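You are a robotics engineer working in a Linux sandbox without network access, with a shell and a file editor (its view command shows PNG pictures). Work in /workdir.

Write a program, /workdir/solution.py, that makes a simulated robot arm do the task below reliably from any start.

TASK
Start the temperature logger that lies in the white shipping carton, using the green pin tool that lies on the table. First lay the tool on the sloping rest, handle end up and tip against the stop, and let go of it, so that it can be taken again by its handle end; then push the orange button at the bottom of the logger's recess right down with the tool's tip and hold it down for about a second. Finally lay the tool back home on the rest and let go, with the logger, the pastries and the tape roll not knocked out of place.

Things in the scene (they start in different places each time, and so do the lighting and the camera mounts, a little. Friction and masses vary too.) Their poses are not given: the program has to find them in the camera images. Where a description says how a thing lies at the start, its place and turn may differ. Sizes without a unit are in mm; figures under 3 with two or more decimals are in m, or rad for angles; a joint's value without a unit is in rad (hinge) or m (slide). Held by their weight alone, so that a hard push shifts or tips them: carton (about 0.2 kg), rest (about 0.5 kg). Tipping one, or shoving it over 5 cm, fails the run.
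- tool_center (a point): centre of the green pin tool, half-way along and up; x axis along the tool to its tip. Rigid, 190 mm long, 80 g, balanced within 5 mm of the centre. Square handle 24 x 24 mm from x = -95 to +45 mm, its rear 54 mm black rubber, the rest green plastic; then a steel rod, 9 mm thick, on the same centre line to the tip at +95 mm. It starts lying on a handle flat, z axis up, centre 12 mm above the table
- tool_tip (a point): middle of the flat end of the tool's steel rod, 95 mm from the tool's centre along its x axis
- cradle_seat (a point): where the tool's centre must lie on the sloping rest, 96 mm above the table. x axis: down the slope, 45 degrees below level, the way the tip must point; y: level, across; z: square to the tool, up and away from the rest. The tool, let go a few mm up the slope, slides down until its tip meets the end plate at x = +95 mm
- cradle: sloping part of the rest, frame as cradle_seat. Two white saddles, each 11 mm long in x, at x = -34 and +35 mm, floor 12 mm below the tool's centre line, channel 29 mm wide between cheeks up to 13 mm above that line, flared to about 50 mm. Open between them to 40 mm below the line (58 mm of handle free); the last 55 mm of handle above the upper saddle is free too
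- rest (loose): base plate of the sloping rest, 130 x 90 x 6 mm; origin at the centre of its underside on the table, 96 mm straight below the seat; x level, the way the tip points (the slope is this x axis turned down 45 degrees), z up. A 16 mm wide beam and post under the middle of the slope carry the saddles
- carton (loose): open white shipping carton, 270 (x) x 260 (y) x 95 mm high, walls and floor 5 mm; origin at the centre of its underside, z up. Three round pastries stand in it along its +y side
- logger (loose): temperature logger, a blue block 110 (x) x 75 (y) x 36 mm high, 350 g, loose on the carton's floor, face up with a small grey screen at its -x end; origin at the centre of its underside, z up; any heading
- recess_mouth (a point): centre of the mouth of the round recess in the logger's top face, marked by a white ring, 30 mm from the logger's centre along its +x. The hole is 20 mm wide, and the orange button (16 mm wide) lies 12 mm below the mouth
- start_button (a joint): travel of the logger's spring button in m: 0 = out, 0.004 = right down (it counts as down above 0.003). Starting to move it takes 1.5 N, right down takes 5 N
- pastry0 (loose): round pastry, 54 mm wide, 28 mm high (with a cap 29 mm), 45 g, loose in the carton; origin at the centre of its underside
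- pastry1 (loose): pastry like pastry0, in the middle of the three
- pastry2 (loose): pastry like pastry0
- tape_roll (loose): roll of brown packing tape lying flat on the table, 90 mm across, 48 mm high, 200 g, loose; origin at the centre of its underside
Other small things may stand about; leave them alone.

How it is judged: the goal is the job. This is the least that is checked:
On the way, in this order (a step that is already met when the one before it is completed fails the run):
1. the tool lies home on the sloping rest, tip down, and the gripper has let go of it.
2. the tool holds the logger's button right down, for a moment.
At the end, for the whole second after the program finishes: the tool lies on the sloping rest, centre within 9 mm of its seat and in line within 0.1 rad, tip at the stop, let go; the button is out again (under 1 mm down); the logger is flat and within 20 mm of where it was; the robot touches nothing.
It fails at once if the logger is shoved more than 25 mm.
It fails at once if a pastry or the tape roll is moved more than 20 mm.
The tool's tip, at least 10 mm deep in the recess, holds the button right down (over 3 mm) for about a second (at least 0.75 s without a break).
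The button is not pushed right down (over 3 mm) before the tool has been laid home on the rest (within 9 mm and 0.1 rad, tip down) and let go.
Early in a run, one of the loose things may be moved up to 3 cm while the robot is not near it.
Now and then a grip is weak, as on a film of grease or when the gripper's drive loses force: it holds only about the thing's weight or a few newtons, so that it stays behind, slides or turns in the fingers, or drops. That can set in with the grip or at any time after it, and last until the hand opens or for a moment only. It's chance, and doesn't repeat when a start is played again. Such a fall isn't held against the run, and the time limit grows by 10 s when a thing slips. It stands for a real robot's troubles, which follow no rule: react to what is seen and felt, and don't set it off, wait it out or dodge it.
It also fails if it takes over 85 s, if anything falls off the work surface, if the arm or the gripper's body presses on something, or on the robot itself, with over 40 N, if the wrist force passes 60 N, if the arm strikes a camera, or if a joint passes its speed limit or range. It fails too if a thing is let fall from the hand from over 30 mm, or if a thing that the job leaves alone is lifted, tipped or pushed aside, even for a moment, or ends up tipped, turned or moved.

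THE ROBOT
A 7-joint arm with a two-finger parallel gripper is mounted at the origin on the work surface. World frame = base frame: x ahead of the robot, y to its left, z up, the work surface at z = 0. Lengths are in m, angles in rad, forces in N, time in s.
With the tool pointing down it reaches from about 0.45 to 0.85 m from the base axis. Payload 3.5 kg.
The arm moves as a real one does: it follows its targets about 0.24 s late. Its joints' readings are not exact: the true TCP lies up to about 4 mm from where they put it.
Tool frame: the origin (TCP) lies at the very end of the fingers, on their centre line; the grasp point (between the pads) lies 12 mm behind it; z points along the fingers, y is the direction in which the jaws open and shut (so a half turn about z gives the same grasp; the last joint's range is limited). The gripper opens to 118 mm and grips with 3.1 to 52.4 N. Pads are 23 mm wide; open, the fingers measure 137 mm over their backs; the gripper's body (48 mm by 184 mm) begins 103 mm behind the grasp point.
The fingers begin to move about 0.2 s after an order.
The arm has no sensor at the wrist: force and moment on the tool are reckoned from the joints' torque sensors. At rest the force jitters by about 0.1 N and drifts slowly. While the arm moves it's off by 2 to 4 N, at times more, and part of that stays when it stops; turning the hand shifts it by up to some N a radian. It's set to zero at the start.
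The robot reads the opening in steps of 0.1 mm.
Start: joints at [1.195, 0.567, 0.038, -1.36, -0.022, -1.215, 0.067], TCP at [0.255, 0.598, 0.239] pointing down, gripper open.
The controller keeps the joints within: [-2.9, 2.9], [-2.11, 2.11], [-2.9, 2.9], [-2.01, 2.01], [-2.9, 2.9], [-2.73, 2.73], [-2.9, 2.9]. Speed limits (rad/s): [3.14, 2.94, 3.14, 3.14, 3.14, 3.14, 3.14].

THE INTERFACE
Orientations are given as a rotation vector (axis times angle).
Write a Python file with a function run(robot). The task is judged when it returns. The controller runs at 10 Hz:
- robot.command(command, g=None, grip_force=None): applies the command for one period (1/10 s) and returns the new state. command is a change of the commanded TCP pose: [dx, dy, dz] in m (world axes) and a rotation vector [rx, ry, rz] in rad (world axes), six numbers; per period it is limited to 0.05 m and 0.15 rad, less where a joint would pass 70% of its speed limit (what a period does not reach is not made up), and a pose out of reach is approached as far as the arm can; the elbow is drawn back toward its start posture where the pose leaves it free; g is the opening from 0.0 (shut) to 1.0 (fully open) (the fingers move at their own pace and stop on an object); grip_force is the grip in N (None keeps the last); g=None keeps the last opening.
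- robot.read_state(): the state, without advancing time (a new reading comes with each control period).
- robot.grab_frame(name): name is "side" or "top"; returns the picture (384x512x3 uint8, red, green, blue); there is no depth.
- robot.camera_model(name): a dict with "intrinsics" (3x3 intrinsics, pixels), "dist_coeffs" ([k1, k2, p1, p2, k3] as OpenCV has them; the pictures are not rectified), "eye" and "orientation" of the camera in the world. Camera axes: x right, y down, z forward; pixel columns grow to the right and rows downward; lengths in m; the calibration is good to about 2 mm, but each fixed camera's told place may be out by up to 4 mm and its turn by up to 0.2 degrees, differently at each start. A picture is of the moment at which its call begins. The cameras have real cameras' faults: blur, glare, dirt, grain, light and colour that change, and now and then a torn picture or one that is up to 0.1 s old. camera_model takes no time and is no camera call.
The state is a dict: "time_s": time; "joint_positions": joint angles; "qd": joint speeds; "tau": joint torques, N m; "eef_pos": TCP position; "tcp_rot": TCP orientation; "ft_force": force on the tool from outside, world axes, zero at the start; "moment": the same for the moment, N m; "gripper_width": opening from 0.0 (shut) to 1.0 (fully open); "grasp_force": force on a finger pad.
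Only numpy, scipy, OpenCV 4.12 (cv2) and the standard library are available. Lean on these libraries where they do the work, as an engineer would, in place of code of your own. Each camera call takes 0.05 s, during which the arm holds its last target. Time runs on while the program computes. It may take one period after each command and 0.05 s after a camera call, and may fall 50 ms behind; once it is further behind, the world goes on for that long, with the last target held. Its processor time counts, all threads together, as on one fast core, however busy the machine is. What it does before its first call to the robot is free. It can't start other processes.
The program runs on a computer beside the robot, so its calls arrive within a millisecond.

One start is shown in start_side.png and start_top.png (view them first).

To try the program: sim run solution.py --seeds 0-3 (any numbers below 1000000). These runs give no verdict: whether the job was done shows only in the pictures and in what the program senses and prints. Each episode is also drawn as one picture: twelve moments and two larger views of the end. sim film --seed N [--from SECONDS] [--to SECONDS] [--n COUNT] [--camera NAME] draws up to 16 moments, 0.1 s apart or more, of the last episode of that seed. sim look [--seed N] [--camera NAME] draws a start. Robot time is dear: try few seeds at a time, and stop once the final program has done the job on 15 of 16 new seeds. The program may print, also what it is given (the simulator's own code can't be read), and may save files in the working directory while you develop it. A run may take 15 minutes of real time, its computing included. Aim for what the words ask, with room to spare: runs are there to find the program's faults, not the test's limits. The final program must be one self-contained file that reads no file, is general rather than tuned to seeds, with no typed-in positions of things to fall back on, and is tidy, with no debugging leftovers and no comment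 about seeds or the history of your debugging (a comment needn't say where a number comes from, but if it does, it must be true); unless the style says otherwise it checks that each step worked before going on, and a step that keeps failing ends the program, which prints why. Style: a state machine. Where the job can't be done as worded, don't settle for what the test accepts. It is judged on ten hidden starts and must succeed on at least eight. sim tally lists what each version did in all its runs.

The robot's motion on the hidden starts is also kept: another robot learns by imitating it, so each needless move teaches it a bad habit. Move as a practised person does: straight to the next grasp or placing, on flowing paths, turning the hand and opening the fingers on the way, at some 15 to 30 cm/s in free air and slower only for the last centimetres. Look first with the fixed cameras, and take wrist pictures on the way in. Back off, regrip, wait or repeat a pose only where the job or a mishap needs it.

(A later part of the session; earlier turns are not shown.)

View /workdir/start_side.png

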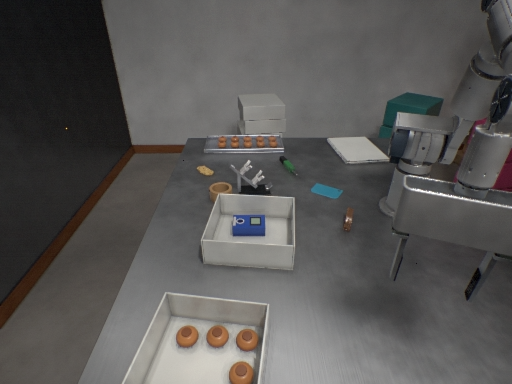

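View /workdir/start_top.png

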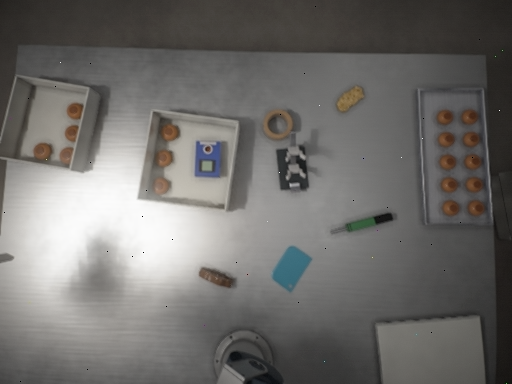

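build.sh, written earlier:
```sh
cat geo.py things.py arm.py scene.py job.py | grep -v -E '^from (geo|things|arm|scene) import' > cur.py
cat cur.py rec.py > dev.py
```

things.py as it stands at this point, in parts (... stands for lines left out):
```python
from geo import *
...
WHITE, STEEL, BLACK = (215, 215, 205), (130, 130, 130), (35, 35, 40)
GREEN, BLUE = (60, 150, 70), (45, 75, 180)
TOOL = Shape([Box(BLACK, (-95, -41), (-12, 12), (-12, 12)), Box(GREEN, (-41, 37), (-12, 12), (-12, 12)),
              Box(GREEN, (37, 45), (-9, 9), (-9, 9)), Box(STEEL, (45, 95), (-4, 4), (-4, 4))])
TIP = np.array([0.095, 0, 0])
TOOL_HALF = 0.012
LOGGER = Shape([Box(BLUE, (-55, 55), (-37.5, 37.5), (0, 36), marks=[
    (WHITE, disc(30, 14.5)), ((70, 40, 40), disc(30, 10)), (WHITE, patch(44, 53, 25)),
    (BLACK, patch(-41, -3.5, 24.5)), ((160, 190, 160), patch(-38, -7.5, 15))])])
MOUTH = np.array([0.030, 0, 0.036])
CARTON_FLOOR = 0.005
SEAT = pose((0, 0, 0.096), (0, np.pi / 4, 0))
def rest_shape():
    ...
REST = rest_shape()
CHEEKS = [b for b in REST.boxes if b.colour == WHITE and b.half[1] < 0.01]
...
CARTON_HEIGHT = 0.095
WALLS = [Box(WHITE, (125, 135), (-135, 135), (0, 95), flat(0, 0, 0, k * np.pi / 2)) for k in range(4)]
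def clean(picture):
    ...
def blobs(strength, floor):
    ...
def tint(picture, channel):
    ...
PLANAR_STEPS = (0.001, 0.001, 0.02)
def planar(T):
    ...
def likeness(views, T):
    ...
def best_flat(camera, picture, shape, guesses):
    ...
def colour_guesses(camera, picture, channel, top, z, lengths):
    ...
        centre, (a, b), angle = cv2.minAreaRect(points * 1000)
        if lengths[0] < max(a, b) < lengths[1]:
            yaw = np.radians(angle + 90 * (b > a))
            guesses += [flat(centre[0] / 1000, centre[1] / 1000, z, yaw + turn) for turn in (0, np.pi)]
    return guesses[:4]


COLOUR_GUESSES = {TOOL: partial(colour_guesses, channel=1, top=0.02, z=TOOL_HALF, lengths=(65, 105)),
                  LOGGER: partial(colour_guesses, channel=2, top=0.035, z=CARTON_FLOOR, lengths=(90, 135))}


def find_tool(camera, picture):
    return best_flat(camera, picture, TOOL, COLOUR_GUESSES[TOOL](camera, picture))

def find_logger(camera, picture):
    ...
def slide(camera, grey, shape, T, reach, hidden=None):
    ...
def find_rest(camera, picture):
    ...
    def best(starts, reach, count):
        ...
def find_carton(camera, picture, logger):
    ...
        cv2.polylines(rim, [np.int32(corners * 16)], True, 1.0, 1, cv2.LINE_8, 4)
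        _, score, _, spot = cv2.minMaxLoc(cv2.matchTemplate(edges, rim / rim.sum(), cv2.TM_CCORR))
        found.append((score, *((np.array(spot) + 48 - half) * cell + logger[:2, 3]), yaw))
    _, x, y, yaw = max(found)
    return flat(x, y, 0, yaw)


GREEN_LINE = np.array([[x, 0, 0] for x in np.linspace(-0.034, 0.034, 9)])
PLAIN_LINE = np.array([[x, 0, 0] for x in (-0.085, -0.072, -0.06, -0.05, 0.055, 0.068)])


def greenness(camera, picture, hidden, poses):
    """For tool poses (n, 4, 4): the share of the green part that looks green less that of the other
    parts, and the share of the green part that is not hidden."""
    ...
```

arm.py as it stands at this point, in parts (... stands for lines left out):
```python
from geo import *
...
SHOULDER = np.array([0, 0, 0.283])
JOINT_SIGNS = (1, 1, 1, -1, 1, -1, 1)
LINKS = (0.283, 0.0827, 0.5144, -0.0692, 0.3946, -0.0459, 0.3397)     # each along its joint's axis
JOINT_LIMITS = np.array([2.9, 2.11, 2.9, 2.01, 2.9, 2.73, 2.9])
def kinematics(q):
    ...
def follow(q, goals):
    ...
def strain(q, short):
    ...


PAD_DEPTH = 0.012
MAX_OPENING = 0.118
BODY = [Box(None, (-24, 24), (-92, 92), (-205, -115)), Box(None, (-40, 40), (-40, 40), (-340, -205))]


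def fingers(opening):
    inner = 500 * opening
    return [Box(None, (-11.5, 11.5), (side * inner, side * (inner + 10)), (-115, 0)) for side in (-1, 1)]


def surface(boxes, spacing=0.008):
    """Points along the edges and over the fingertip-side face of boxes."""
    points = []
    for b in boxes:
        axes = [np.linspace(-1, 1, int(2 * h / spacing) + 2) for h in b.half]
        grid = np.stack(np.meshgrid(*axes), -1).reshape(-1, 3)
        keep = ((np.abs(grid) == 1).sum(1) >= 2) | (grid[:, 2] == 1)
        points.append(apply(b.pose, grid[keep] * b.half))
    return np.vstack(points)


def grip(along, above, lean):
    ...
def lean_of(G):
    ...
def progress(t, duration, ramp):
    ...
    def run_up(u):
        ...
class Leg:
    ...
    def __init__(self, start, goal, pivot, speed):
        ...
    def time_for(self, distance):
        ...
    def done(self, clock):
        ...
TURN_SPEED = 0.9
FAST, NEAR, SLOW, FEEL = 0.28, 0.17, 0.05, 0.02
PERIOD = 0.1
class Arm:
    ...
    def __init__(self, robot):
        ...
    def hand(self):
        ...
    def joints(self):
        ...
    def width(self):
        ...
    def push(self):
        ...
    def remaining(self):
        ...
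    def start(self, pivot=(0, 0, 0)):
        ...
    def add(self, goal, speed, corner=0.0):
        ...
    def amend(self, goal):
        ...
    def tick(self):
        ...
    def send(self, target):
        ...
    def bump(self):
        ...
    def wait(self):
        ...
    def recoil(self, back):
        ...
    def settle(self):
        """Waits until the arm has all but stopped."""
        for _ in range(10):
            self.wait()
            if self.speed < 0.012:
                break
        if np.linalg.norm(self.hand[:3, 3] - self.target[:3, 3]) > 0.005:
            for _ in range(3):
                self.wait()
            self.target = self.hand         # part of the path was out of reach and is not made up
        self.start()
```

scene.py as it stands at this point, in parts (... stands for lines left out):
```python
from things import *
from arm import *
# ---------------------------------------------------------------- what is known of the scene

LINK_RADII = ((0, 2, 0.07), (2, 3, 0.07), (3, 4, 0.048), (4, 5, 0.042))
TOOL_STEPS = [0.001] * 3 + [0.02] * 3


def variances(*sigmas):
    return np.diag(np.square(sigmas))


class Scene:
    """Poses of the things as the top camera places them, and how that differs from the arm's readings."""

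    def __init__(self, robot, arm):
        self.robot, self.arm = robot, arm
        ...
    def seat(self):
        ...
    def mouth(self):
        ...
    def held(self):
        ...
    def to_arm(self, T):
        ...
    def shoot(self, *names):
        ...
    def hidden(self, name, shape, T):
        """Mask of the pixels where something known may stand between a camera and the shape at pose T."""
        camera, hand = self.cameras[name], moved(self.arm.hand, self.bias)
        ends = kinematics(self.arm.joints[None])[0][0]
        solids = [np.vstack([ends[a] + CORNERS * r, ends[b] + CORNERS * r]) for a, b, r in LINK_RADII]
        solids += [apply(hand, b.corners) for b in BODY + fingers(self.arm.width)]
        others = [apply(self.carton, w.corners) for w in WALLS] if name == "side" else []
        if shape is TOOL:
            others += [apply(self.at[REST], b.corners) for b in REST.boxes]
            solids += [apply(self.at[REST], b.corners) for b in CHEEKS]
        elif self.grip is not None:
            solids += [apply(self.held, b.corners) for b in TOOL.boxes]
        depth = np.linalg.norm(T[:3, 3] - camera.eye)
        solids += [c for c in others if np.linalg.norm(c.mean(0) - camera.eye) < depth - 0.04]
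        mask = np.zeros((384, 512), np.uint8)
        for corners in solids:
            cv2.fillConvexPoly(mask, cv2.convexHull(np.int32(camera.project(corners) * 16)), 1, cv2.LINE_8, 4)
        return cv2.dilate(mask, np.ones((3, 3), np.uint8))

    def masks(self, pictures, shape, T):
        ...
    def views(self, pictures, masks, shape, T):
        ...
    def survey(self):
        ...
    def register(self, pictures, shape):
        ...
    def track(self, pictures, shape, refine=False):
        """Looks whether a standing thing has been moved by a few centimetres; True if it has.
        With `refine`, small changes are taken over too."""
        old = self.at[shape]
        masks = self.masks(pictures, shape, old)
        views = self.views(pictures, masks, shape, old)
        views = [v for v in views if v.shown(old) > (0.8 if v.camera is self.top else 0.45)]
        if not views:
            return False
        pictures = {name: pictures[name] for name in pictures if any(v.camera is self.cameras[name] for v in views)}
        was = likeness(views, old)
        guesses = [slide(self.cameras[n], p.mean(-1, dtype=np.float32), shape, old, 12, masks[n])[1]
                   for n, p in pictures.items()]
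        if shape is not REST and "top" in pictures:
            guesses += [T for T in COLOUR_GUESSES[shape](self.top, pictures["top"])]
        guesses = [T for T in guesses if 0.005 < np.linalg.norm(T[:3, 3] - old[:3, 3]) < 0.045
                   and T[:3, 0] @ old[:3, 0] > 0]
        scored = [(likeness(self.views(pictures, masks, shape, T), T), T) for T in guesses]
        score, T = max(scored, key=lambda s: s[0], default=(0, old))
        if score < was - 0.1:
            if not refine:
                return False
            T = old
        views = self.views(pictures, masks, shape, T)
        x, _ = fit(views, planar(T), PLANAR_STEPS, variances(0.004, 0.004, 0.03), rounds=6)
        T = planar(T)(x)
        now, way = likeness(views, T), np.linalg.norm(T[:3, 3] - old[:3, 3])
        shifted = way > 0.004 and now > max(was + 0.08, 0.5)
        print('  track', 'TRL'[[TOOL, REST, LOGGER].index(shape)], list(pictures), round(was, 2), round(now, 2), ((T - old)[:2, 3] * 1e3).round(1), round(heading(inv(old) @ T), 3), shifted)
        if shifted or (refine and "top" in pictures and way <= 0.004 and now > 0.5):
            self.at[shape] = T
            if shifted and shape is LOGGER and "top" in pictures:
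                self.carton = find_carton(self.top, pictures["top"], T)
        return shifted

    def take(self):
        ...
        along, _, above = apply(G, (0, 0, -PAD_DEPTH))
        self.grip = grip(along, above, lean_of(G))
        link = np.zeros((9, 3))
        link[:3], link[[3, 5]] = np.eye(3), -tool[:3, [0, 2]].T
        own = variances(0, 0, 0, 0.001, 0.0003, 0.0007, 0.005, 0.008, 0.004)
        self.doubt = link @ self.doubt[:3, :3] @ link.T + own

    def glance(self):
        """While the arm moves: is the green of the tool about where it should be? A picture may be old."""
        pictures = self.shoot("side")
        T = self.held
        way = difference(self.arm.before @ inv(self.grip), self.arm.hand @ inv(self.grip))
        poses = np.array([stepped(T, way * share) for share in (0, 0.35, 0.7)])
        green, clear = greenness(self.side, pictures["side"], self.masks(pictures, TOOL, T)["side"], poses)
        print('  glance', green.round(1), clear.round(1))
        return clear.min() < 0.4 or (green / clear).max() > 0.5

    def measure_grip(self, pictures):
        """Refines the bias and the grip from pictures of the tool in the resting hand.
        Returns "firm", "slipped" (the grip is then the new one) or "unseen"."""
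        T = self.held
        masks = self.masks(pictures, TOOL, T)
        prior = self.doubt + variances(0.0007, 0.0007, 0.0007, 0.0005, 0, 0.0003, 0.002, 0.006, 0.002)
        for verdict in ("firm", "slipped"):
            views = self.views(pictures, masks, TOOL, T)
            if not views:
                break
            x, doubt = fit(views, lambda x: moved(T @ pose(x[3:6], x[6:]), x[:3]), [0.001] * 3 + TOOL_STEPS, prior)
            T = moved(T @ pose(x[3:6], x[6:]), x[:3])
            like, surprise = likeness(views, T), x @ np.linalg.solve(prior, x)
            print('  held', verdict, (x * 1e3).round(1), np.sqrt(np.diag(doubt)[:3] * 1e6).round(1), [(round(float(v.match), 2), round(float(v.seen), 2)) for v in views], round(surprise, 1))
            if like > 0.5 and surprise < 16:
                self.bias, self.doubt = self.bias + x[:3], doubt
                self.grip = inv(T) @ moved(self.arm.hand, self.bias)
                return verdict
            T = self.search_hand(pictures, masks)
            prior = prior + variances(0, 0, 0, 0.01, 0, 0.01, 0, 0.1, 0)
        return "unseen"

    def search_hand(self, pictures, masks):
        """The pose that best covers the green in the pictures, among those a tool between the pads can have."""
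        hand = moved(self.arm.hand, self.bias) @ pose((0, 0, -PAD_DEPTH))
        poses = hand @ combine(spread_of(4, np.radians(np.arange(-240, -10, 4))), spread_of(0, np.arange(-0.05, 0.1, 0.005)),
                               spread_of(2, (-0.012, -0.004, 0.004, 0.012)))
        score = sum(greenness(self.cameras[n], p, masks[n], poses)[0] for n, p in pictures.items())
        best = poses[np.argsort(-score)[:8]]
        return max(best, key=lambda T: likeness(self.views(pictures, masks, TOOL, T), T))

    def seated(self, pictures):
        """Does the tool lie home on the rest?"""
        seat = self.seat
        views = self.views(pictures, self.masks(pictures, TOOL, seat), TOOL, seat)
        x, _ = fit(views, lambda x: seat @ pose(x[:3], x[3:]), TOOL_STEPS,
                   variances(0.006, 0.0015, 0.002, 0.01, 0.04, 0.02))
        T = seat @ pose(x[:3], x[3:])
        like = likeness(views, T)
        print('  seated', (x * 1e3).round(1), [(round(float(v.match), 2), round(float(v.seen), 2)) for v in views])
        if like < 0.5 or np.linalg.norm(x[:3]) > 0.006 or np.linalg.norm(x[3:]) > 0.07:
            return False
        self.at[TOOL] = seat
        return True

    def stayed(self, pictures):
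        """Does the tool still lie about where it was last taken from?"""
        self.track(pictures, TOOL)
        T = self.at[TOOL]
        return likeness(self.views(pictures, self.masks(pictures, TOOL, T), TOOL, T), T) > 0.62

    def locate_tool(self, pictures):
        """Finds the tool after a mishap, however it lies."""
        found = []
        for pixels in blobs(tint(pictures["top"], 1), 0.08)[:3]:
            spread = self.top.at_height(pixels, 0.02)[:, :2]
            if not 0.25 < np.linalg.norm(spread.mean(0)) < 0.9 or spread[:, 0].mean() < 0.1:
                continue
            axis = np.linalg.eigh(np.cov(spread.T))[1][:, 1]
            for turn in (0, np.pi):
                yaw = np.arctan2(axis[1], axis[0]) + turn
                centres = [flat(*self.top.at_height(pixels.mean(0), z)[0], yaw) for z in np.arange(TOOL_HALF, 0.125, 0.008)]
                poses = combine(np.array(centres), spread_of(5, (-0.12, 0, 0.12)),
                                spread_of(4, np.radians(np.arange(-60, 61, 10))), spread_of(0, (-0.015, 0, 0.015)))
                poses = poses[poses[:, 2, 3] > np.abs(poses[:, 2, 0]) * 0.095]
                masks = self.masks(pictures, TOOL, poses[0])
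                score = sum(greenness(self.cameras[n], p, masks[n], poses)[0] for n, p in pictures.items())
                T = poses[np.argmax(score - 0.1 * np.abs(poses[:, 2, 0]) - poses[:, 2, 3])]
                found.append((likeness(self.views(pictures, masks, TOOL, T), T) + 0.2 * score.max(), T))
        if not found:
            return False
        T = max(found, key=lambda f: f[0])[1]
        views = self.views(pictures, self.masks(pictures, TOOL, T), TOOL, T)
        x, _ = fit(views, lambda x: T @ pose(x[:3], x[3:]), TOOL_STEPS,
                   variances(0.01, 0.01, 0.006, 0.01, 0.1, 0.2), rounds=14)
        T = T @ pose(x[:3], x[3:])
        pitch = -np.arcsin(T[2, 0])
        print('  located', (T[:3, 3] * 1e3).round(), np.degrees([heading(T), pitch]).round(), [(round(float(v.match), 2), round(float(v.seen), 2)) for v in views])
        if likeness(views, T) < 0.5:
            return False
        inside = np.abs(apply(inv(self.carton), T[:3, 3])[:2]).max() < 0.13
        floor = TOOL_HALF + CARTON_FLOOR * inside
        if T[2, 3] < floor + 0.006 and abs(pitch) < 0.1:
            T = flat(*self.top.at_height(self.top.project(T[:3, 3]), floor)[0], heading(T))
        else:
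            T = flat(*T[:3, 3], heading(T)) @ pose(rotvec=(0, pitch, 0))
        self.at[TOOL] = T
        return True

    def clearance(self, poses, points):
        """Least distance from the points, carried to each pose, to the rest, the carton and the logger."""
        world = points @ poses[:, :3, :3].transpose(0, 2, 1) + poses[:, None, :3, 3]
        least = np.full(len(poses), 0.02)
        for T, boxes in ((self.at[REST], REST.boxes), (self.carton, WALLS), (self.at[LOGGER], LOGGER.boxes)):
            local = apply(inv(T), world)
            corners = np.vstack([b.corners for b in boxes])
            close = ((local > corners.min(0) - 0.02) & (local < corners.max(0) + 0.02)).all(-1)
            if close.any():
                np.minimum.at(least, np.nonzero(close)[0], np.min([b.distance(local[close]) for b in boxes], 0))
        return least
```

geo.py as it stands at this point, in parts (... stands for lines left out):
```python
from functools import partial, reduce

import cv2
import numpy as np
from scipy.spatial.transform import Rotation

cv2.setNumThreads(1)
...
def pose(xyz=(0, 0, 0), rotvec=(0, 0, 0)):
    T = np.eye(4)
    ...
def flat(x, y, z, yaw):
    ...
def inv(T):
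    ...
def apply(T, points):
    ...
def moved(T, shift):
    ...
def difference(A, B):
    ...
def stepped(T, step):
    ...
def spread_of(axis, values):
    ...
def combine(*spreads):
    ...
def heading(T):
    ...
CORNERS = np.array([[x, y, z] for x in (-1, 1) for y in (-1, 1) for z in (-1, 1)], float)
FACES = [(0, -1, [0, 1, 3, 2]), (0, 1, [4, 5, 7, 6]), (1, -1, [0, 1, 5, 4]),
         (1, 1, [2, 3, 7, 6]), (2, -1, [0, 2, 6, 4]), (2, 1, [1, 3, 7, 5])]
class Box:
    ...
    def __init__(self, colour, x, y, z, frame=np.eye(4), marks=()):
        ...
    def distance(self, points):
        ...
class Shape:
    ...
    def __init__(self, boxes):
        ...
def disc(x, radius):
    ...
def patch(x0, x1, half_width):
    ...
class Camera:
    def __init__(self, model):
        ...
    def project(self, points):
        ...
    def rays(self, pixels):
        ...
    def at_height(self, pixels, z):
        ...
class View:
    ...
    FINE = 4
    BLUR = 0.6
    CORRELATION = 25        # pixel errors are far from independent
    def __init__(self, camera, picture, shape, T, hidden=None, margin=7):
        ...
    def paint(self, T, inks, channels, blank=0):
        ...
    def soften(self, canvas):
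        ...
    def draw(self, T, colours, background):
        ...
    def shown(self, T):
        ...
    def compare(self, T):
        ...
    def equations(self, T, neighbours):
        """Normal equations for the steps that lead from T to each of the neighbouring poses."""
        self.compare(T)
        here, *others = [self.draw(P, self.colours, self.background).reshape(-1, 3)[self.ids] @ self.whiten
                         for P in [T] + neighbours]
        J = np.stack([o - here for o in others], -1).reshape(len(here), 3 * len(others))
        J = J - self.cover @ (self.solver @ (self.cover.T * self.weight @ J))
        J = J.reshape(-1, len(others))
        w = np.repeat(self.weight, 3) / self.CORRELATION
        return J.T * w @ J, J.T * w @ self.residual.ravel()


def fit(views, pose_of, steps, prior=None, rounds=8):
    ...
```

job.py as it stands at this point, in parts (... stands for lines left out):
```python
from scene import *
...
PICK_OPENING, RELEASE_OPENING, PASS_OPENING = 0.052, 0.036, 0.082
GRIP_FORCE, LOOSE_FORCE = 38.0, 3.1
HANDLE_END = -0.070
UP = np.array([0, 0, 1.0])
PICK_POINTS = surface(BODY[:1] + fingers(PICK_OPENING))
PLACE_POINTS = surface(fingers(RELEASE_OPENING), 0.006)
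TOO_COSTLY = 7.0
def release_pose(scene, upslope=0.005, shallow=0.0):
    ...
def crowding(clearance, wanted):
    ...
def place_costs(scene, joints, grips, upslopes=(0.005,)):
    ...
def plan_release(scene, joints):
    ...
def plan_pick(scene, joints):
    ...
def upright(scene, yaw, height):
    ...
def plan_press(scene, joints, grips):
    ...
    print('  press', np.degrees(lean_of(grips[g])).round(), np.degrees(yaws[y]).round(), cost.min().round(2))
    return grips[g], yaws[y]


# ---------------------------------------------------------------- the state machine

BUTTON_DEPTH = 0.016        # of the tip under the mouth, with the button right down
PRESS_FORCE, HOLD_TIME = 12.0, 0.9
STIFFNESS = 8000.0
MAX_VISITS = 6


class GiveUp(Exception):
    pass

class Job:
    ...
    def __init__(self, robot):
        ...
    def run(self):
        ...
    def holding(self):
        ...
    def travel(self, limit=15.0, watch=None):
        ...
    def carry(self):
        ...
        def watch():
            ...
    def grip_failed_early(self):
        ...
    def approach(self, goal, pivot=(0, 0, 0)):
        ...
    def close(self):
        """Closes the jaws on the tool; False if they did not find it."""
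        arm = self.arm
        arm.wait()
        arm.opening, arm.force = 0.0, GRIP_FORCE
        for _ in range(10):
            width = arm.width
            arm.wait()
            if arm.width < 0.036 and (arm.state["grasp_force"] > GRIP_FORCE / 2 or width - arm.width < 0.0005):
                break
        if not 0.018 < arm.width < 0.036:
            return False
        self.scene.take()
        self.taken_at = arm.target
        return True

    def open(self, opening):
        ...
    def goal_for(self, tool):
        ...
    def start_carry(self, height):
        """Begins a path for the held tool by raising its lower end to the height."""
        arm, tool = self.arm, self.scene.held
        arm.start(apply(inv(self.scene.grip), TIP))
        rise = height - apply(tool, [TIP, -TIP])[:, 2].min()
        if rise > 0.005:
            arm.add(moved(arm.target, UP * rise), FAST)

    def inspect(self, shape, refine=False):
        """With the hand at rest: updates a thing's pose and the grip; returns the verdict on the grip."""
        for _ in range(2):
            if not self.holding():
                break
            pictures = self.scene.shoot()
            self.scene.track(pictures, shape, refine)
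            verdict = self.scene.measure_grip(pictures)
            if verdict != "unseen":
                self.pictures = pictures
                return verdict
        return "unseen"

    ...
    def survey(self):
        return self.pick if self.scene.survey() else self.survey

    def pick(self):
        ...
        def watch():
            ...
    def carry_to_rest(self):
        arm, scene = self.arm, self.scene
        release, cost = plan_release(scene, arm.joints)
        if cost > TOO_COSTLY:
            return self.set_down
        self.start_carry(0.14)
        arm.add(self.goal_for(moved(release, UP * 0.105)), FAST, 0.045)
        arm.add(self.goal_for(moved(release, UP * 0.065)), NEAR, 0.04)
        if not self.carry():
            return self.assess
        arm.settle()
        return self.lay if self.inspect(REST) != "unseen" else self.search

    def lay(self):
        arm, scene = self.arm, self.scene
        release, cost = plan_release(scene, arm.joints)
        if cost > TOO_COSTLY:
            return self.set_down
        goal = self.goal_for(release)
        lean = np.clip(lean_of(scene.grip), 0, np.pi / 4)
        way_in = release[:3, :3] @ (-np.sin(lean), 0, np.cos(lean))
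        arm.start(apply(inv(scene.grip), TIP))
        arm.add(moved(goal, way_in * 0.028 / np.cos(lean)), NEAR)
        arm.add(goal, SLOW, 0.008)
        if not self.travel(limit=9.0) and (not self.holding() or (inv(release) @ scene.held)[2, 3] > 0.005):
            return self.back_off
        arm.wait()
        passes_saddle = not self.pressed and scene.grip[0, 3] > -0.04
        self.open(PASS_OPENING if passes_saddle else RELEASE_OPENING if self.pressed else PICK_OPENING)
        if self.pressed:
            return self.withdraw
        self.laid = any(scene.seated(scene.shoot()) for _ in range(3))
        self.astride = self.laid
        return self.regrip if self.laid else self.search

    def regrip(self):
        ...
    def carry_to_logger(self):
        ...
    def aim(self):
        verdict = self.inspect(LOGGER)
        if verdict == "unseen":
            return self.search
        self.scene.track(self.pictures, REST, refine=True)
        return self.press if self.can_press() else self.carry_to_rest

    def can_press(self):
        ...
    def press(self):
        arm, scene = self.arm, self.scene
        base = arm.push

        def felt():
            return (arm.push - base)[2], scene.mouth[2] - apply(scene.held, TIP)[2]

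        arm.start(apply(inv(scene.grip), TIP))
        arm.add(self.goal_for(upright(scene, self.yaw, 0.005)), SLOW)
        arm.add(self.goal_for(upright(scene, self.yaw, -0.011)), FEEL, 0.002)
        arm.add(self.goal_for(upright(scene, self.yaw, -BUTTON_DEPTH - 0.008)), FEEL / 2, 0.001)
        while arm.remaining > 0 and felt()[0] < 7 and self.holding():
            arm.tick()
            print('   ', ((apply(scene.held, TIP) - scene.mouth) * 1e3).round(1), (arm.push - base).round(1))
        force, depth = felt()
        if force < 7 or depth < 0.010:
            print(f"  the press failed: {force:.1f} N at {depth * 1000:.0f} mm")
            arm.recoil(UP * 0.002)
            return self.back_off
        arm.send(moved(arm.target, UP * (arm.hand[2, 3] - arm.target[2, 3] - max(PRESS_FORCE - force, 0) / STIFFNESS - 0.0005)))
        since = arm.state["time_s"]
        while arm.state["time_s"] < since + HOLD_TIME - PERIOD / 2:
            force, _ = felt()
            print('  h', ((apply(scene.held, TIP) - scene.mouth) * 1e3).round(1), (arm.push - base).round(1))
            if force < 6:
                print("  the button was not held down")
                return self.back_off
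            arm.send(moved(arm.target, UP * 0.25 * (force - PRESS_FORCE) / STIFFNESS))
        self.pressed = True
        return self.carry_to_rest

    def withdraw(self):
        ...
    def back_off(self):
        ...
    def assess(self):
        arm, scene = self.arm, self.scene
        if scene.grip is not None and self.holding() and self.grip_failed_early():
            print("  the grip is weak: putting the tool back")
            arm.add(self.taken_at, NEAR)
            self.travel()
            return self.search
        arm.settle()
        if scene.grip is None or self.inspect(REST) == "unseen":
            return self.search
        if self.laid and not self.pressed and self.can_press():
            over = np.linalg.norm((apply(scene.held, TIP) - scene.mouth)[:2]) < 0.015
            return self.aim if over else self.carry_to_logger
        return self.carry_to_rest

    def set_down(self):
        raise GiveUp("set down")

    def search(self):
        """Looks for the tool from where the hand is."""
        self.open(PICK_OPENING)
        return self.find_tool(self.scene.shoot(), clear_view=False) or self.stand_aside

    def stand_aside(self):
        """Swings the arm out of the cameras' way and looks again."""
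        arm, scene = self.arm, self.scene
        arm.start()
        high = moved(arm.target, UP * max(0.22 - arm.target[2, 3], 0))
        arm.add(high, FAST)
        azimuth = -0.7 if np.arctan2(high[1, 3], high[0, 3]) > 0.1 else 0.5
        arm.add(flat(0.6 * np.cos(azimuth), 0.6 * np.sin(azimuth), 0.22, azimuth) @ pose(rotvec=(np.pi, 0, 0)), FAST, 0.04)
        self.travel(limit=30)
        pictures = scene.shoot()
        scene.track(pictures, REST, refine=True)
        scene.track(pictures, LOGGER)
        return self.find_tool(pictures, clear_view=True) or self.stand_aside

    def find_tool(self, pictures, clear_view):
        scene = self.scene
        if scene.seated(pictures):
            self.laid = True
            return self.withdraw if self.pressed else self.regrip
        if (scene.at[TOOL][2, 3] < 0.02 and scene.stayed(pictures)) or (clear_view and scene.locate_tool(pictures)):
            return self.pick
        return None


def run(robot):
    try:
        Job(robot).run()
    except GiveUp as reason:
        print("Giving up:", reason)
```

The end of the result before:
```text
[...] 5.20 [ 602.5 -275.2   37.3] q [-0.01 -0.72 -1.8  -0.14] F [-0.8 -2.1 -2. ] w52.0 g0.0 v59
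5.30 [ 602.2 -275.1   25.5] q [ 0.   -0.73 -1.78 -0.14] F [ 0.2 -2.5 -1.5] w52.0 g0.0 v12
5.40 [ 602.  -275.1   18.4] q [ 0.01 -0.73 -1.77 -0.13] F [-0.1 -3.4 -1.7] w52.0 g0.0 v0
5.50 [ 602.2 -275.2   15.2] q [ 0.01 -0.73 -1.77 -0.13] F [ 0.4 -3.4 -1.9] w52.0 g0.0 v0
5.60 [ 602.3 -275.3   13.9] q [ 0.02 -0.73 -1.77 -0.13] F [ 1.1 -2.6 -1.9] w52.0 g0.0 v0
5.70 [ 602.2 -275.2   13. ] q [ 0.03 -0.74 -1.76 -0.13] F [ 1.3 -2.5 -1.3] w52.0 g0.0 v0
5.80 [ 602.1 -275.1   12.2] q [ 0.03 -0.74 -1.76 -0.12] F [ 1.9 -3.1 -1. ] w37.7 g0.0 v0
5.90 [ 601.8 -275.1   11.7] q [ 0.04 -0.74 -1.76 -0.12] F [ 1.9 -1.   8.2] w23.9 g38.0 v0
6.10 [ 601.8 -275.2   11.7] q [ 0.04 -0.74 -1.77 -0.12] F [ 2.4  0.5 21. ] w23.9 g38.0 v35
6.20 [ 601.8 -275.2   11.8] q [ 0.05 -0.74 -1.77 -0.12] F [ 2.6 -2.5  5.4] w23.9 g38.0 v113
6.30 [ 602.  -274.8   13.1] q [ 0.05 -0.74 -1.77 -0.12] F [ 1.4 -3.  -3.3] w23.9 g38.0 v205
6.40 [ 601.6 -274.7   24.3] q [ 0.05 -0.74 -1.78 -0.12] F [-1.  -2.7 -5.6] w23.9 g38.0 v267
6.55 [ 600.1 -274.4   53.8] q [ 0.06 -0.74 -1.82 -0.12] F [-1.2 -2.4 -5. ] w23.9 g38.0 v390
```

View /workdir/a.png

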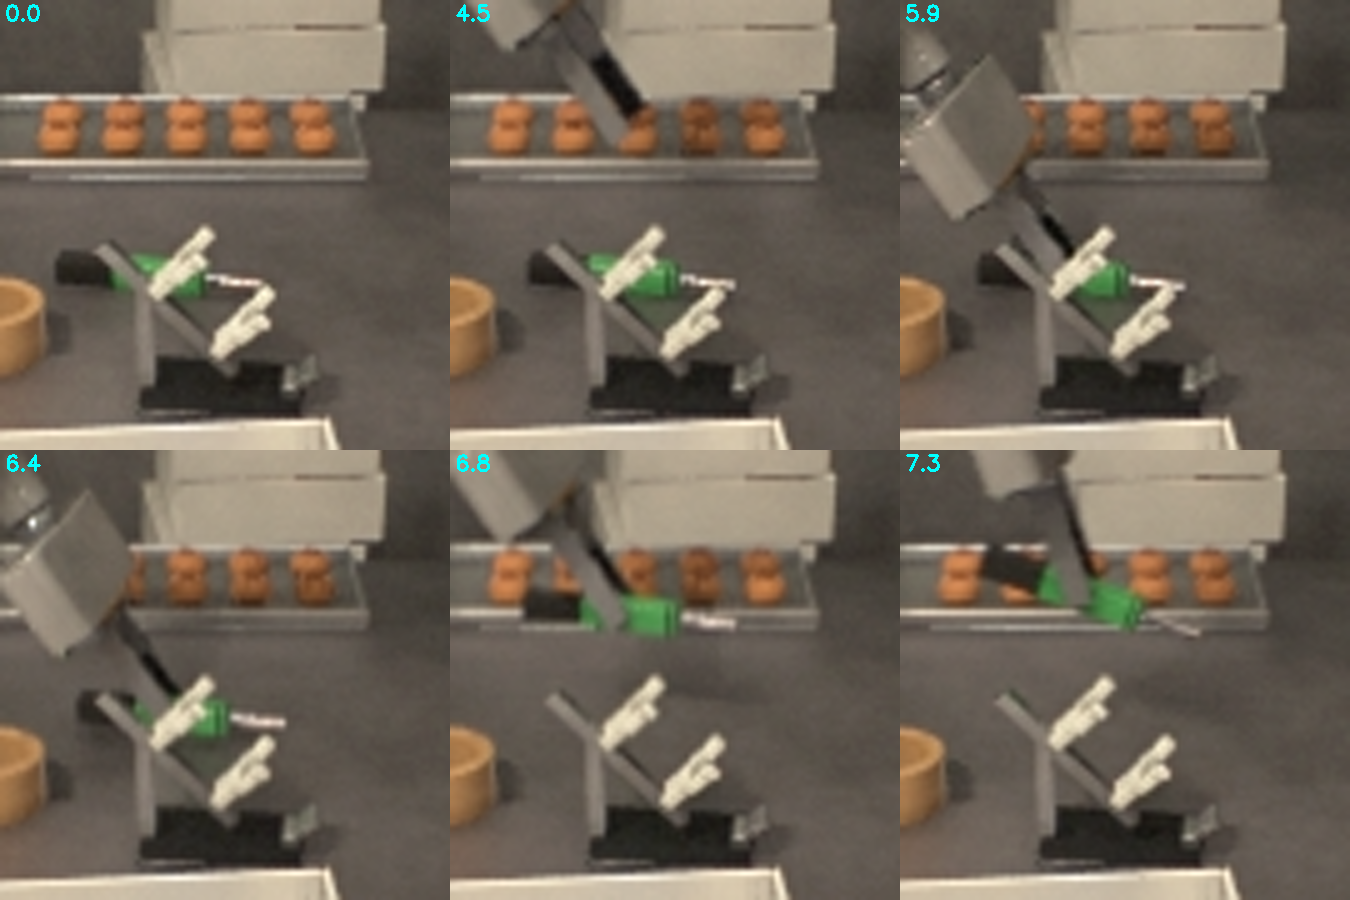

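```bash
cd /workdir; cat > ed.py <<'E'
def sub(f,a,b):
    s=open(f).read(); assert a in s,(f,a); open(f,'w').write(s.replace(a,b))
def cut(f,a,b,new):
    s=open(f).read(); i=s.index(a); j=s.index(b,i) if b else len(s); open(f,'w').write(s[:i]+new+s[j:])
E
python3 - <<'E'
from ed import *
cut('things.py','GREEN_LINE =',None,'''class Greens:
    """The green pixels about a place, for a quick comparison with many poses of the tool at once."""
    LINE = np.array([[x, 0, 0] for x in np.linspace(-0.033, 0.037, 8)])

    def __init__(self, cameras, pictures, masks, place, reach):
        self.sights = []
        for name, picture in pictures.items():
            camera = cameras[name]
            scale = camera.K[0, 0] / ((place - camera.eye) @ camera.pose[:3, 2])
            low, high = (np.clip(camera.project(place) + side * reach * scale, 0, (511, 383)).astype(int) for side in (-1, 1))
            window = np.s_[low[1]:high[1] + 1, low[0]:high[0] + 1]
            green = tint(picture[window], 1) * (masks[name][window] == 0)
            pixels = np.argwhere(green > max(0.12, 0.5 * green.max()))[:, ::-1] + low
            stride = len(pixels) // 60 + 1
            clear = cv2.blur(np.float32(masks[name] == 0), (5, 5))
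            self.sights.append((camera, pixels[::stride], stride, clear, 0.0135 * scale))

    def overlap(self, poses):
        """For tool poses (n, 4, 4): the overlap, 0 to 1, of the green seen and the green expected,
        and how many pixels these two come to."""
        common, total = np.zeros((2, len(poses)))
        line = self.LINE @ poses[:, :3, :3].transpose(0, 2, 1) + poses[:, None, :3, 3]
        for camera, pixels, stride, clear, radius in self.sights:
            uv = camera.project(line).astype(np.float32)
            start, axis = uv[:, :1], uv[:, -1:] - uv[:, :1]
            length = np.linalg.norm(axis, axis=2)
            offset = pixels.astype(np.float32) - start
            share = np.clip((offset * axis).sum(2) / (length ** 2 + 1e-6), 0, 1)
            distance = np.linalg.norm(offset - share[..., None] * axis, axis=2)
            u, v = np.clip(np.round(uv), 0, (511, 383)).astype(int).transpose(2, 0, 1)
            expected = clear[v, u].mean(1) * radius * (2 * length[:, 0] + np.pi * radius)
            common += np.minimum(np.clip(radius + 0.6 - distance, 0, 1).sum(1) * stride, expected)
            total += expected + len(pixels) * stride
        return 2 * common / (total + 4), total

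    def score(self, T):
        return self.overlap(T[None])[0][0]
''')
sub('arm.py','def surface(','''def tube(a, b, radius):
    """Points around both ends of a cylinder."""
    u, v = np.linalg.svd((b - a)[None])[2][1:]
    t = np.linspace(0, 2 * np.pi, 10, endpoint=False)[:, None]
    ring = radius * (u * np.cos(t) + v * np.sin(t))
    return np.vstack([a + ring, b + ring])


def arm_solids(q):
    """Convex point sets that cover the arm's links."""
    ends, axes, _ = (a[0] for a in kinematics(q[None]))
    forearm = ends[4] - ends[3]
    return [tube(ends[1], ends[2], 0.055), tube(ends[2] - 0.088 * axes[3], ends[3] + 0.03 * axes[3], 0.072),
            tube(ends[3], ends[4], 0.027), tube(ends[3] + 0.38 * forearm, ends[3] + 0.85 * forearm, 0.042),
            tube(ends[4] - 0.058 * axes[5], ends[5] + 0.023 * axes[5], 0.038), tube(ends[5], ends[5] + 0.14 * axes[6], 0.033)]


def surface(''')
cut('arm.py','BODY = ','\n\ndef fingers','BODY = [Box(None, (-24, 24), (-92, 92), (-205, -115))]\n')
sub('job.py','BODY[:1]','BODY')
cut('scene.py','LINK_RADII','TOOL_STEPS','')
cut('scene.py','        ends = kinematics','        others = [','''        solids = arm_solids(self.arm.joints) + [apply(hand, b.corners) for b in BODY + fingers(self.arm.width)]
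''')
sub('scene.py','        if shape is not REST and "top" in pictures:\n            guesses += [T for T in COLOUR_GUESSES[shape](self.top, pictures["top"])]\n','        if shape is LOGGER and "top" in pictures:\n            guesses += logger_guesses(self.top, pictures["top"])\n')
cut('things.py','COLOUR_GUESSES =','def slide','''def logger_guesses(camera, picture):
    return colour_guesses(camera, picture, channel=2, top=0.035, z=CARTON_FLOOR, lengths=(90, 135))


def find_logger(camera, picture):
    return best_flat(camera, picture, LOGGER, logger_guesses(camera, picture))


def find_tool(camera, picture):
    guesses = colour_guesses(camera, picture, channel=1, top=0.02, z=TOOL_HALF, lengths=(65, 105))
    return best_flat(camera, picture, TOOL, guesses)


''')
sub('geo.py','import partial, reduce','import reduce')
cut('scene.py','    def glance','    def seated','''    def glance(self):
        """While the arm moves: is the green of the tool about where it should be? A picture may be old."""
        pictures, T = self.shoot("side"), self.held
        way = difference(self.arm.before @ inv(self.grip), self.arm.hand @ inv(self.grip))
        poses = np.array([stepped(T, way * share) for share in (0, 0.35, 0.7)])
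        overlap, pixels = Greens(self.cameras, pictures, self.masks(pictures, TOOL, T), T[:3, 3], 0.12).overlap(poses)
        print('  glance', overlap.round(2), pixels.round())
        return pixels.min() < 70 or overlap.max() > 0.4

    def measure_grip(self, pictures):
        """Refines the bias and the grip from pictures of the tool in the resting hand, and finds the
        new grip if the tool has slipped. False if the tool cannot be made out."""
        T = self.held
        masks = self.masks(pictures, TOOL, T)
        pads = moved(self.arm.hand, self.bias) @ pose((0, 0, -PAD_DEPTH))
        greens = Greens(self.cameras, pictures, masks, pads[:3, 3], 0.15)

        def refined(T, prior):
            def pose_of(x):
                return moved(T @ pose(x[3:6], x[6:]), x[:3])
            views = self.views(pictures, masks, TOOL, T)
            x, doubt = fit(views, pose_of, [0.001] * 3 + TOOL_STEPS, prior)
            surprise = x @ np.linalg.solve(prior, x)
            print('  held', (x * 1e3).round(1), np.sqrt(np.diag(doubt)[:3] * 1e6).round(1), [(round(float(v.match), 2), round(float(v.seen), 2)) for v in views], 'surp', round(surprise, 1), 'dice', greens.score(pose_of(x)).round(2))
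            return greens.score(pose_of(x)) - 0.01 * max(surprise - 10, 0), pose_of(x), x[:3], doubt

        firm = self.doubt + variances(0.0007, 0.0007, 0.0007, 0.0005, 0, 0.0003, 0.002, 0.006, 0.002)
        best = refined(T, firm)
        if best[0] < 0.8:
            loose = firm + variances(0, 0, 0, 0.008, 0, 0.005, 0, 0.08, 0)
            slipped = refined(self.search_hand(pads, greens, pictures, masks), loose)
            if slipped[0] > best[0] + 0.05:
                print("  the tool has slipped in the fingers")
                best = slipped
        score, T, shift, doubt = best
        if score < 0.55:
            return False
        self.bias, self.doubt = self.bias + shift, doubt
        self.grip = inv(T) @ moved(self.arm.hand, self.bias)
        return True

    def search_hand(self, pads, greens, pictures, masks):
        """The pose that best explains the pictures, among those a tool between the pads can have."""
        poses = pads @ IN_HAND
        change = np.linalg.norm(poses[:, :3, 3] - self.held[:3, 3], axis=1) + 0.05 * (1 - poses[:, :3, 0] @ self.held[:3, 0])
        score = greens.overlap(poses)[0] - change
        best = np.argsort(-score)[:10]
        return poses[max(best, key=lambda k: score[k] + 0.5 * likeness(self.views(pictures, masks, TOOL, poses[k]), poses[k]))]

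    def track_tool(self, pictures):
        """Follows the tool as it lies flat near its last place. Returns None if it is not seen there,
        else whether it has moved."""
        old = self.at[TOOL]
        masks = self.masks(pictures, TOOL, old)
        greens = Greens(self.cameras, pictures, masks, old[:3, 3], 0.11)
        poses = old @ NEARBY
        overlap, pixels = greens.overlap(poses)
        was = greens.score(old)
        T = poses[np.argmax(overlap - 0.2 * (1 - NEARBY[:, 0, 0]) - np.linalg.norm(NEARBY[:, :3, 3], axis=1))]
        print('  track T', list(pictures), was.round(2), overlap.max().round(2), pixels.min().round(), ((T - old)[:2, 3] * 1e3).round())
        if overlap.max() < 0.55:
            return None
        if was > overlap.max() - 0.1:
            return False
        x, _ = fit(self.views(pictures, masks, TOOL, T), planar(T), PLANAR_STEPS, variances(0.004, 0.004, 0.06))
        self.at[TOOL] = planar(T)(x)
        print('     ->', ((self.at[TOOL] - old)[:2, 3] * 1e3).round(1), heading(inv(old) @ self.at[TOOL]).round(2))
        return True

''')
sub('scene.py','\n\n\ndef variances','''
IN_HAND = combine(spread_of(4, np.radians(np.arange(-240, -10, 5))), spread_of(0, np.arange(-0.045, 0.1, 0.006)),
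                  spread_of(2, (-0.012, -0.004, 0.004)))
NEARBY = combine(spread_of(0, np.linspace(-0.036, 0.036, 19)), spread_of(1, np.linspace(-0.036, 0.036, 19)),
                 spread_of(5, (-0.2, 0, 0.2)))


def variances''')
cut('scene.py','    def seated','    def clearance','''    def seated(self, pictures):
        """Does the tool lie home on the rest?"""
        seat = self.seat
        masks = self.masks(pictures, TOOL, seat)
        views = self.views(pictures, masks, TOOL, seat)
        x, _ = fit(views, lambda x: seat @ pose(x[:3], x[3:]), TOOL_STEPS,
                   variances(0.006, 0.002, 0.002, 0.01, 0.04, 0.02))
        T = seat @ pose(x[:3], x[3:])
        overlap = Greens(self.cameras, pictures, masks, seat[:3, 3], 0.11).score(T)
        like = likeness([v for v in views if v.camera is self.side] or views, T)
        print('  seated', (x * 1e3).round(1), [(round(float(v.match), 2), round(float(v.seen), 2)) for v in views], overlap.round(2))
        if overlap + like < 0.9 or np.linalg.norm(x[:3]) > 0.007 or np.linalg.norm(x[3:]) > 0.07:
            return False
        self.at[TOOL] = seat
        return True

    def locate_tool(self, pictures):
        """Finds the tool after a mishap, however it lies."""
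        found = []
        for pixels in blobs(tint(pictures["top"], 1), 0.08)[:3]:
            points = self.top.at_height(pixels, 0.02)
            middle = points.mean(0)
            if not 0.25 < np.linalg.norm(middle) < 0.9 or middle[0] < 0.1:
                continue
            masks = self.masks(pictures, TOOL, pose(middle))
            greens = Greens(self.cameras, pictures, masks, middle + (0, 0, 0.03), 0.12)
            axis = np.linalg.eigh(np.cov(points[:, :2].T))[1][:, 1]
            for yaw in np.arctan2(axis[1], axis[0]) + np.array([0, np.pi]):
                centres = [flat(*self.top.at_height(pixels.mean(0), z)[0], yaw) for z in np.arange(TOOL_HALF, 0.125, 0.007)]
                poses = combine(np.array(centres), LEANING)
                poses = poses[poses[:, 2, 3] > np.abs(poses[:, 2, 0]) * TIP[0]]
                score = greens.overlap(poses)[0] - 0.15 * np.abs(poses[:, 2, 0]) - 0.5 * poses[:, 2, 3]
                T = poses[score.argmax()]
                views = self.views(pictures, masks, TOOL, T)
                found.append((score.max() + likeness(views, T), T, views, greens))
        if not found:
            return False
        _, guess, views, greens = max(found, key=lambda f: f[0])
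        x, _ = fit(views, lambda x: guess @ pose(x[:3], x[3:]), TOOL_STEPS,
                   variances(0.01, 0.01, 0.006, 0.01, 0.1, 0.2), rounds=14)
        T = guess @ pose(x[:3], x[3:])
        pitch = -np.arcsin(T[2, 0])
        print('  located', (T[:3, 3] * 1e3).round(), np.degrees([heading(T), pitch]).round(), [(round(float(v.match), 2), round(float(v.seen), 2)) for v in views], greens.score(T).round(2))
        if likeness(views, T) + greens.score(T) < 1.0:
            return False
        floor = TOOL_HALF + CARTON_FLOOR * (np.abs(apply(inv(self.carton), T[:3, 3])[:2]).max() < 0.13)
        if T[2, 3] < floor + 0.006 and abs(pitch) < 0.1:
            self.at[TOOL] = flat(*self.top.at_height(self.top.project(T[:3, 3]), floor)[0], heading(T))
        else:
            self.at[TOOL] = flat(*T[:3, 3], heading(T)) @ pose(rotvec=(0, pitch, 0))
        return True

''')
sub('scene.py','spread_of(5, (-0.2, 0, 0.2)))\n','''spread_of(5, (-0.2, 0, 0.2)))
LEANING = combine(spread_of(5, (-0.15, 0, 0.15)), spread_of(4, np.radians(np.arange(-60, 61, 10))),
                  spread_of(0, (-0.015, 0, 0.015)))
''')
sub('scene.py','''        print('  track', 'TRL'[[TOOL, REST, LOGGER].index(shape)]''','''        print('  track', 'TRL'[[TOOL, REST, LOGGER].index(shape)]''')
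cut('job.py','    def inspect','    # The job','''    def inspect(self, shape):
        """With the hand at rest: updates a standing thing's pose and the grip. False if the tool is not seen."""
        for _ in range(3):
            if not self.holding():
                return False
            self.pictures = self.scene.shoot()
            self.scene.track(self.pictures, shape)
            if self.scene.measure_grip(self.pictures):
                return True
        return False

''')
sub('job.py','self.inspect(REST) != "unseen"','self.inspect(REST)');sub('job.py','self.inspect(REST) == "unseen"','not self.inspect(REST)')
sub('job.py','''        verdict = self.inspect(LOGGER)
        if verdict == "unseen":''','''        if not self.inspect(LOGGER):''')
sub('job.py','''        return self.pick if self.scene.survey() else self.survey''','''        found = self.scene.survey()
        self.arm.target = self.arm.hand
        return self.pick if found else self.survey''')
cut('job.py','        looks = [','        arrived =','''        looks = [(2.5, "top"), (0.95, "side")] if self.spot is None else []

        def watch():
            """Things may still be moved while the hand is on its way."""
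            nonlocal G
            if looks and arm.remaining < looks[0][0]:
                pictures = scene.shoot(looks.pop(0)[1])
                if any([scene.track(pictures, REST), scene.track_tool(pictures)]):
                    if scene.clearance((scene.at[TOOL] @ G)[None], PICK_POINTS)[0] < 0.010:
                        G, _ = plan_pick(scene, arm.joints)
                    arm.amend(scene.to_arm(scene.at[TOOL] @ G))
            return True

''')
sub('job.py',"        arm.wait()\n        arm.opening, arm.force = 0.0","        arm.opening, arm.force = 0.0")
sub('job.py',"        arm.wait()\n        passes_saddle","        passes_saddle")
sub('job.py',"        for _ in range(10):\n            width = arm.width","        for _ in range(12):\n            width = arm.width")
sub('job.py',"if arm.width < 0.036 and (arm.state[\"grasp_force\"] > GRIP_FORCE / 2 or width - arm.width < 0.0005)","if arm.width < 0.035 and (arm.state[\"grasp_force\"] > GRIP_FORCE / 2 or width - arm.width < 0.0005)")
sub('job.py',"scene.stayed(pictures))","scene.track_tool(pictures) is not None)")
sub('job.py','''        if (scene.at[TOOL][2, 3] < 0.02 and scene.track_tool(pictures) is not None) or (clear_view and scene.locate_tool(pictures)):
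            return self.pick
        return None
''','''        if clear_view:
            return self.pick if scene.locate_tool(pictures) else None
        return self.pick if scene.at[TOOL][2, 3] < 0.02 and scene.track_tool(pictures) is not None else None
''')
cut('job.py','        arm.send(moved(arm.target, UP * (arm.hand','        since =','        arm.send(moved(arm.target, UP * (arm.hand[2, 3] - arm.target[2, 3] - 0.0005)))\n')
sub('job.py','UP * 0.25 * (force - PRESS_FORCE) / STIFFNESS','UP * PRESS_GAIN * (force - PRESS_FORCE)')
sub('job.py','PRESS_FORCE, HOLD_TIME = 12.0, 0.9\nSTIFFNESS = 8000.0','PRESS_FORCE, HOLD_TIME = 13.0, 0.9\nPRESS_GAIN = 5e-5           # m per N of force error, each period')
cut('job.py','    def set_down','    def search','''    def set_down(self):
        """Lays the tool on the free place on the table, to take it again with a grip that suits the rest."""
        arm, scene = self.arm, self.scene
        tool = scene.held
        pitch = np.arctan2(-tool[2, 0], tool[2, 2])
        lean = lean_of(scene.grip)
        if abs(pitch) < 0.9 and -0.3 < lean < 0.85:
            pitch = 0.0
        end = TIP if pitch >= 0 else -TIP
        # The lower end touches down first; the tool then swings flat between loosely held pads.
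        contact = self.spot @ pose(end)
        poses = [contact @ pose(rotvec=(0, pitch * share, 0)) @ pose(-end) for share in np.linspace(1, 0, 5)]
        final_lean = np.clip(lean - pitch, -0.2, 0.6) if pitch else lean
        along, _, above = apply(scene.grip, (0, 0, -PAD_DEPTH))
        hands = [scene.to_arm(T @ grip(along, above, a)) for T, a in zip(poses, np.linspace(lean, final_lean, 5))]
        hands = [moved(H, UP * max(0.004 - apply(H, PLACE_POINTS)[:, 2].min(), 0)) for H in hands]
        hands[0] = moved(hands[0], -UP * (TOOL_HALF - 0.002) * abs(np.sin(pitch)) ** 3)
        self.start_carry(0.15)
        arm.add(moved(hands[0], UP * 0.14), FAST, 0.04)
        arm.add(moved(hands[0], UP * 0.015), NEAR, 0.04)
        arm.add(hands[0], SLOW, 0.005)
        if pitch:
            self.travel(limit=9.0)
            arm.force = LOOSE_FORCE
            arm.start((0, 0, -PAD_DEPTH))
            for H in hands[1:]:
                arm.add(H, 2 * SLOW, 0.01)
        self.travel(limit=12.0)
        scene.at[TOOL], scene.grip = self.spot, None
        return self.back_off

''')
E
sh build.sh;  python3 replay.py 11867 a.png |grep -v '^    \[\|  h \['; python3 replay.py 44492 b.png
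```

```text
  0.0 s  survey
  shifts [array([-0.37,  0.98]), array([-0.44,  1.05]), array([-0.56,  1.11])]
  0.2 s  pick
  pick [15.  0. -0.] 35.0 0.0 0.41
  track R ['top'] -0.04 0.88 [10.1 27.1] -0.004 True
  track T ['top'] 0.93 0.97 503.0 [ 3. -5.]
  track T ['side'] 0.83 0.85 214.0 [ 3. -5.]
  held [ 0.3  1.3 -0.2 -0.1 -0.  -0.3  0.1  6.3 -0.8] [1.8 1.5 3.1] [(0.69, 0.54)] surp 0.9 dice 0.89
  5.9 s  carry_to_rest
  glance [0.66 0.86 0.82] [111. 122. 139.]
  glance [0.84 0.86 0.64] [117. 133. 145.]
  glance [0.94 0.92 0.77] [141. 143. 142.]
  held [-0.2 -0.3 -1.7 -0.   0.   1.4 -0.2  0.1 -0.1] [0.8 0.6 1.3] [(0.71, 0.71), (-0.34, 0.28)] surp 0.3 dice 0.82
  8.7 s  lay
  seated [ 1.7  0.1  0.4 -0.6  5.7 -1. ] [(0.78, 0.42), (-0.38, 0.29)] 0.84
 10.6 s  regrip
  press 75.0 -60.0 0.37
  held [-0.  -0.4 -0.  -0.5  0.  -0.1 -0.2 -0.  -0.2] [0.9 0.7 1.5] [(0.89, 0.33)] surp 0.4 dice 0.76
  held [-0.1 -0.5 -0.  -4.   0.   0.5 -0.2 14.5 -0. ] [1.  0.7 1.5] [(0.89, 0.33)] surp 0.6 dice 0.76
 12.5 s  carry_to_logger
  glance [0.64 0.85 0.75] [104.  91.  81.]
  glance [0.88 0.94 0.79] [339. 340. 340.]
  glance [0.89 0.92 0.93] [395. 392. 385.]
  glance [0.86 0.9  0.8 ] [474. 467. 455.]
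  glance [0.78 0.86 0.86] [532. 524. 513.]
 15.7 s  aim
  held [ 1.6 -0.  -0.5  1.2 -0.1 -0.6 -0.2 -1.8 -0.2] [0.5 0.9 1. ] [(0.9, 0.64)] surp 4.0 dice 0.82
  track R ['side', 'top'] 0.86 0.88 [0.8 0.1] 0.003 False
 15.8 s  press
 18.8 s  carry_to_rest
  glance [0.82 0.91 0.89] [441. 441. 440.]
  glance [0.84 0.88 0.87] [524. 523. 522.]
  glance [0.83 0.92 0.89] [491. 492. 493.]
  glance [0.84 0.9  0.91] [424. 425. 426.]
  held [-0.1 -0.9  1.3  0.1 -0.1  0.8  0.1  2.8 -0.6] [0.7 1.  1. ] [(0.87, 0.62)] surp 3.6 dice 0.9
 21.7 s  lay
 23.4 s  withdraw
  seated [ 1.7  0.7  0.9 -0.7 -2.6  1.8] [(0.82, 0.51)] 0.85
  0.0 s  survey
  shifts [array([ 0.36, -0.05]), array([ 0.4 , -0.14]), array([ 0.35, -0.15])]
  0.2 s  pick
  pick [15.  0. -0.] 35.0 0.06 1.2
  track T ['top'] 0.89 0.91 513.0 [ 4. -1.]
  track T ['side'] 0.43 0.87 39.0 [-16.  -1.]
     -> [-17.3  -1.4] -0.17
  held [-0.8 -1.4 -0.   0.2  0.   0.  -0.1  1.7 -0.3] [2.1 1.9 3.1] [(0.74, 0.36)] surp 0.4 dice 0.8
  6.0 s  carry_to_rest
  glance [0.42 0.71 0.82] [23. 29. 37.]
  glance [0.76 0.78 0.45] [107. 129. 158.]
  glance [0.87 0.89 0.88] [115. 114. 115.]
```

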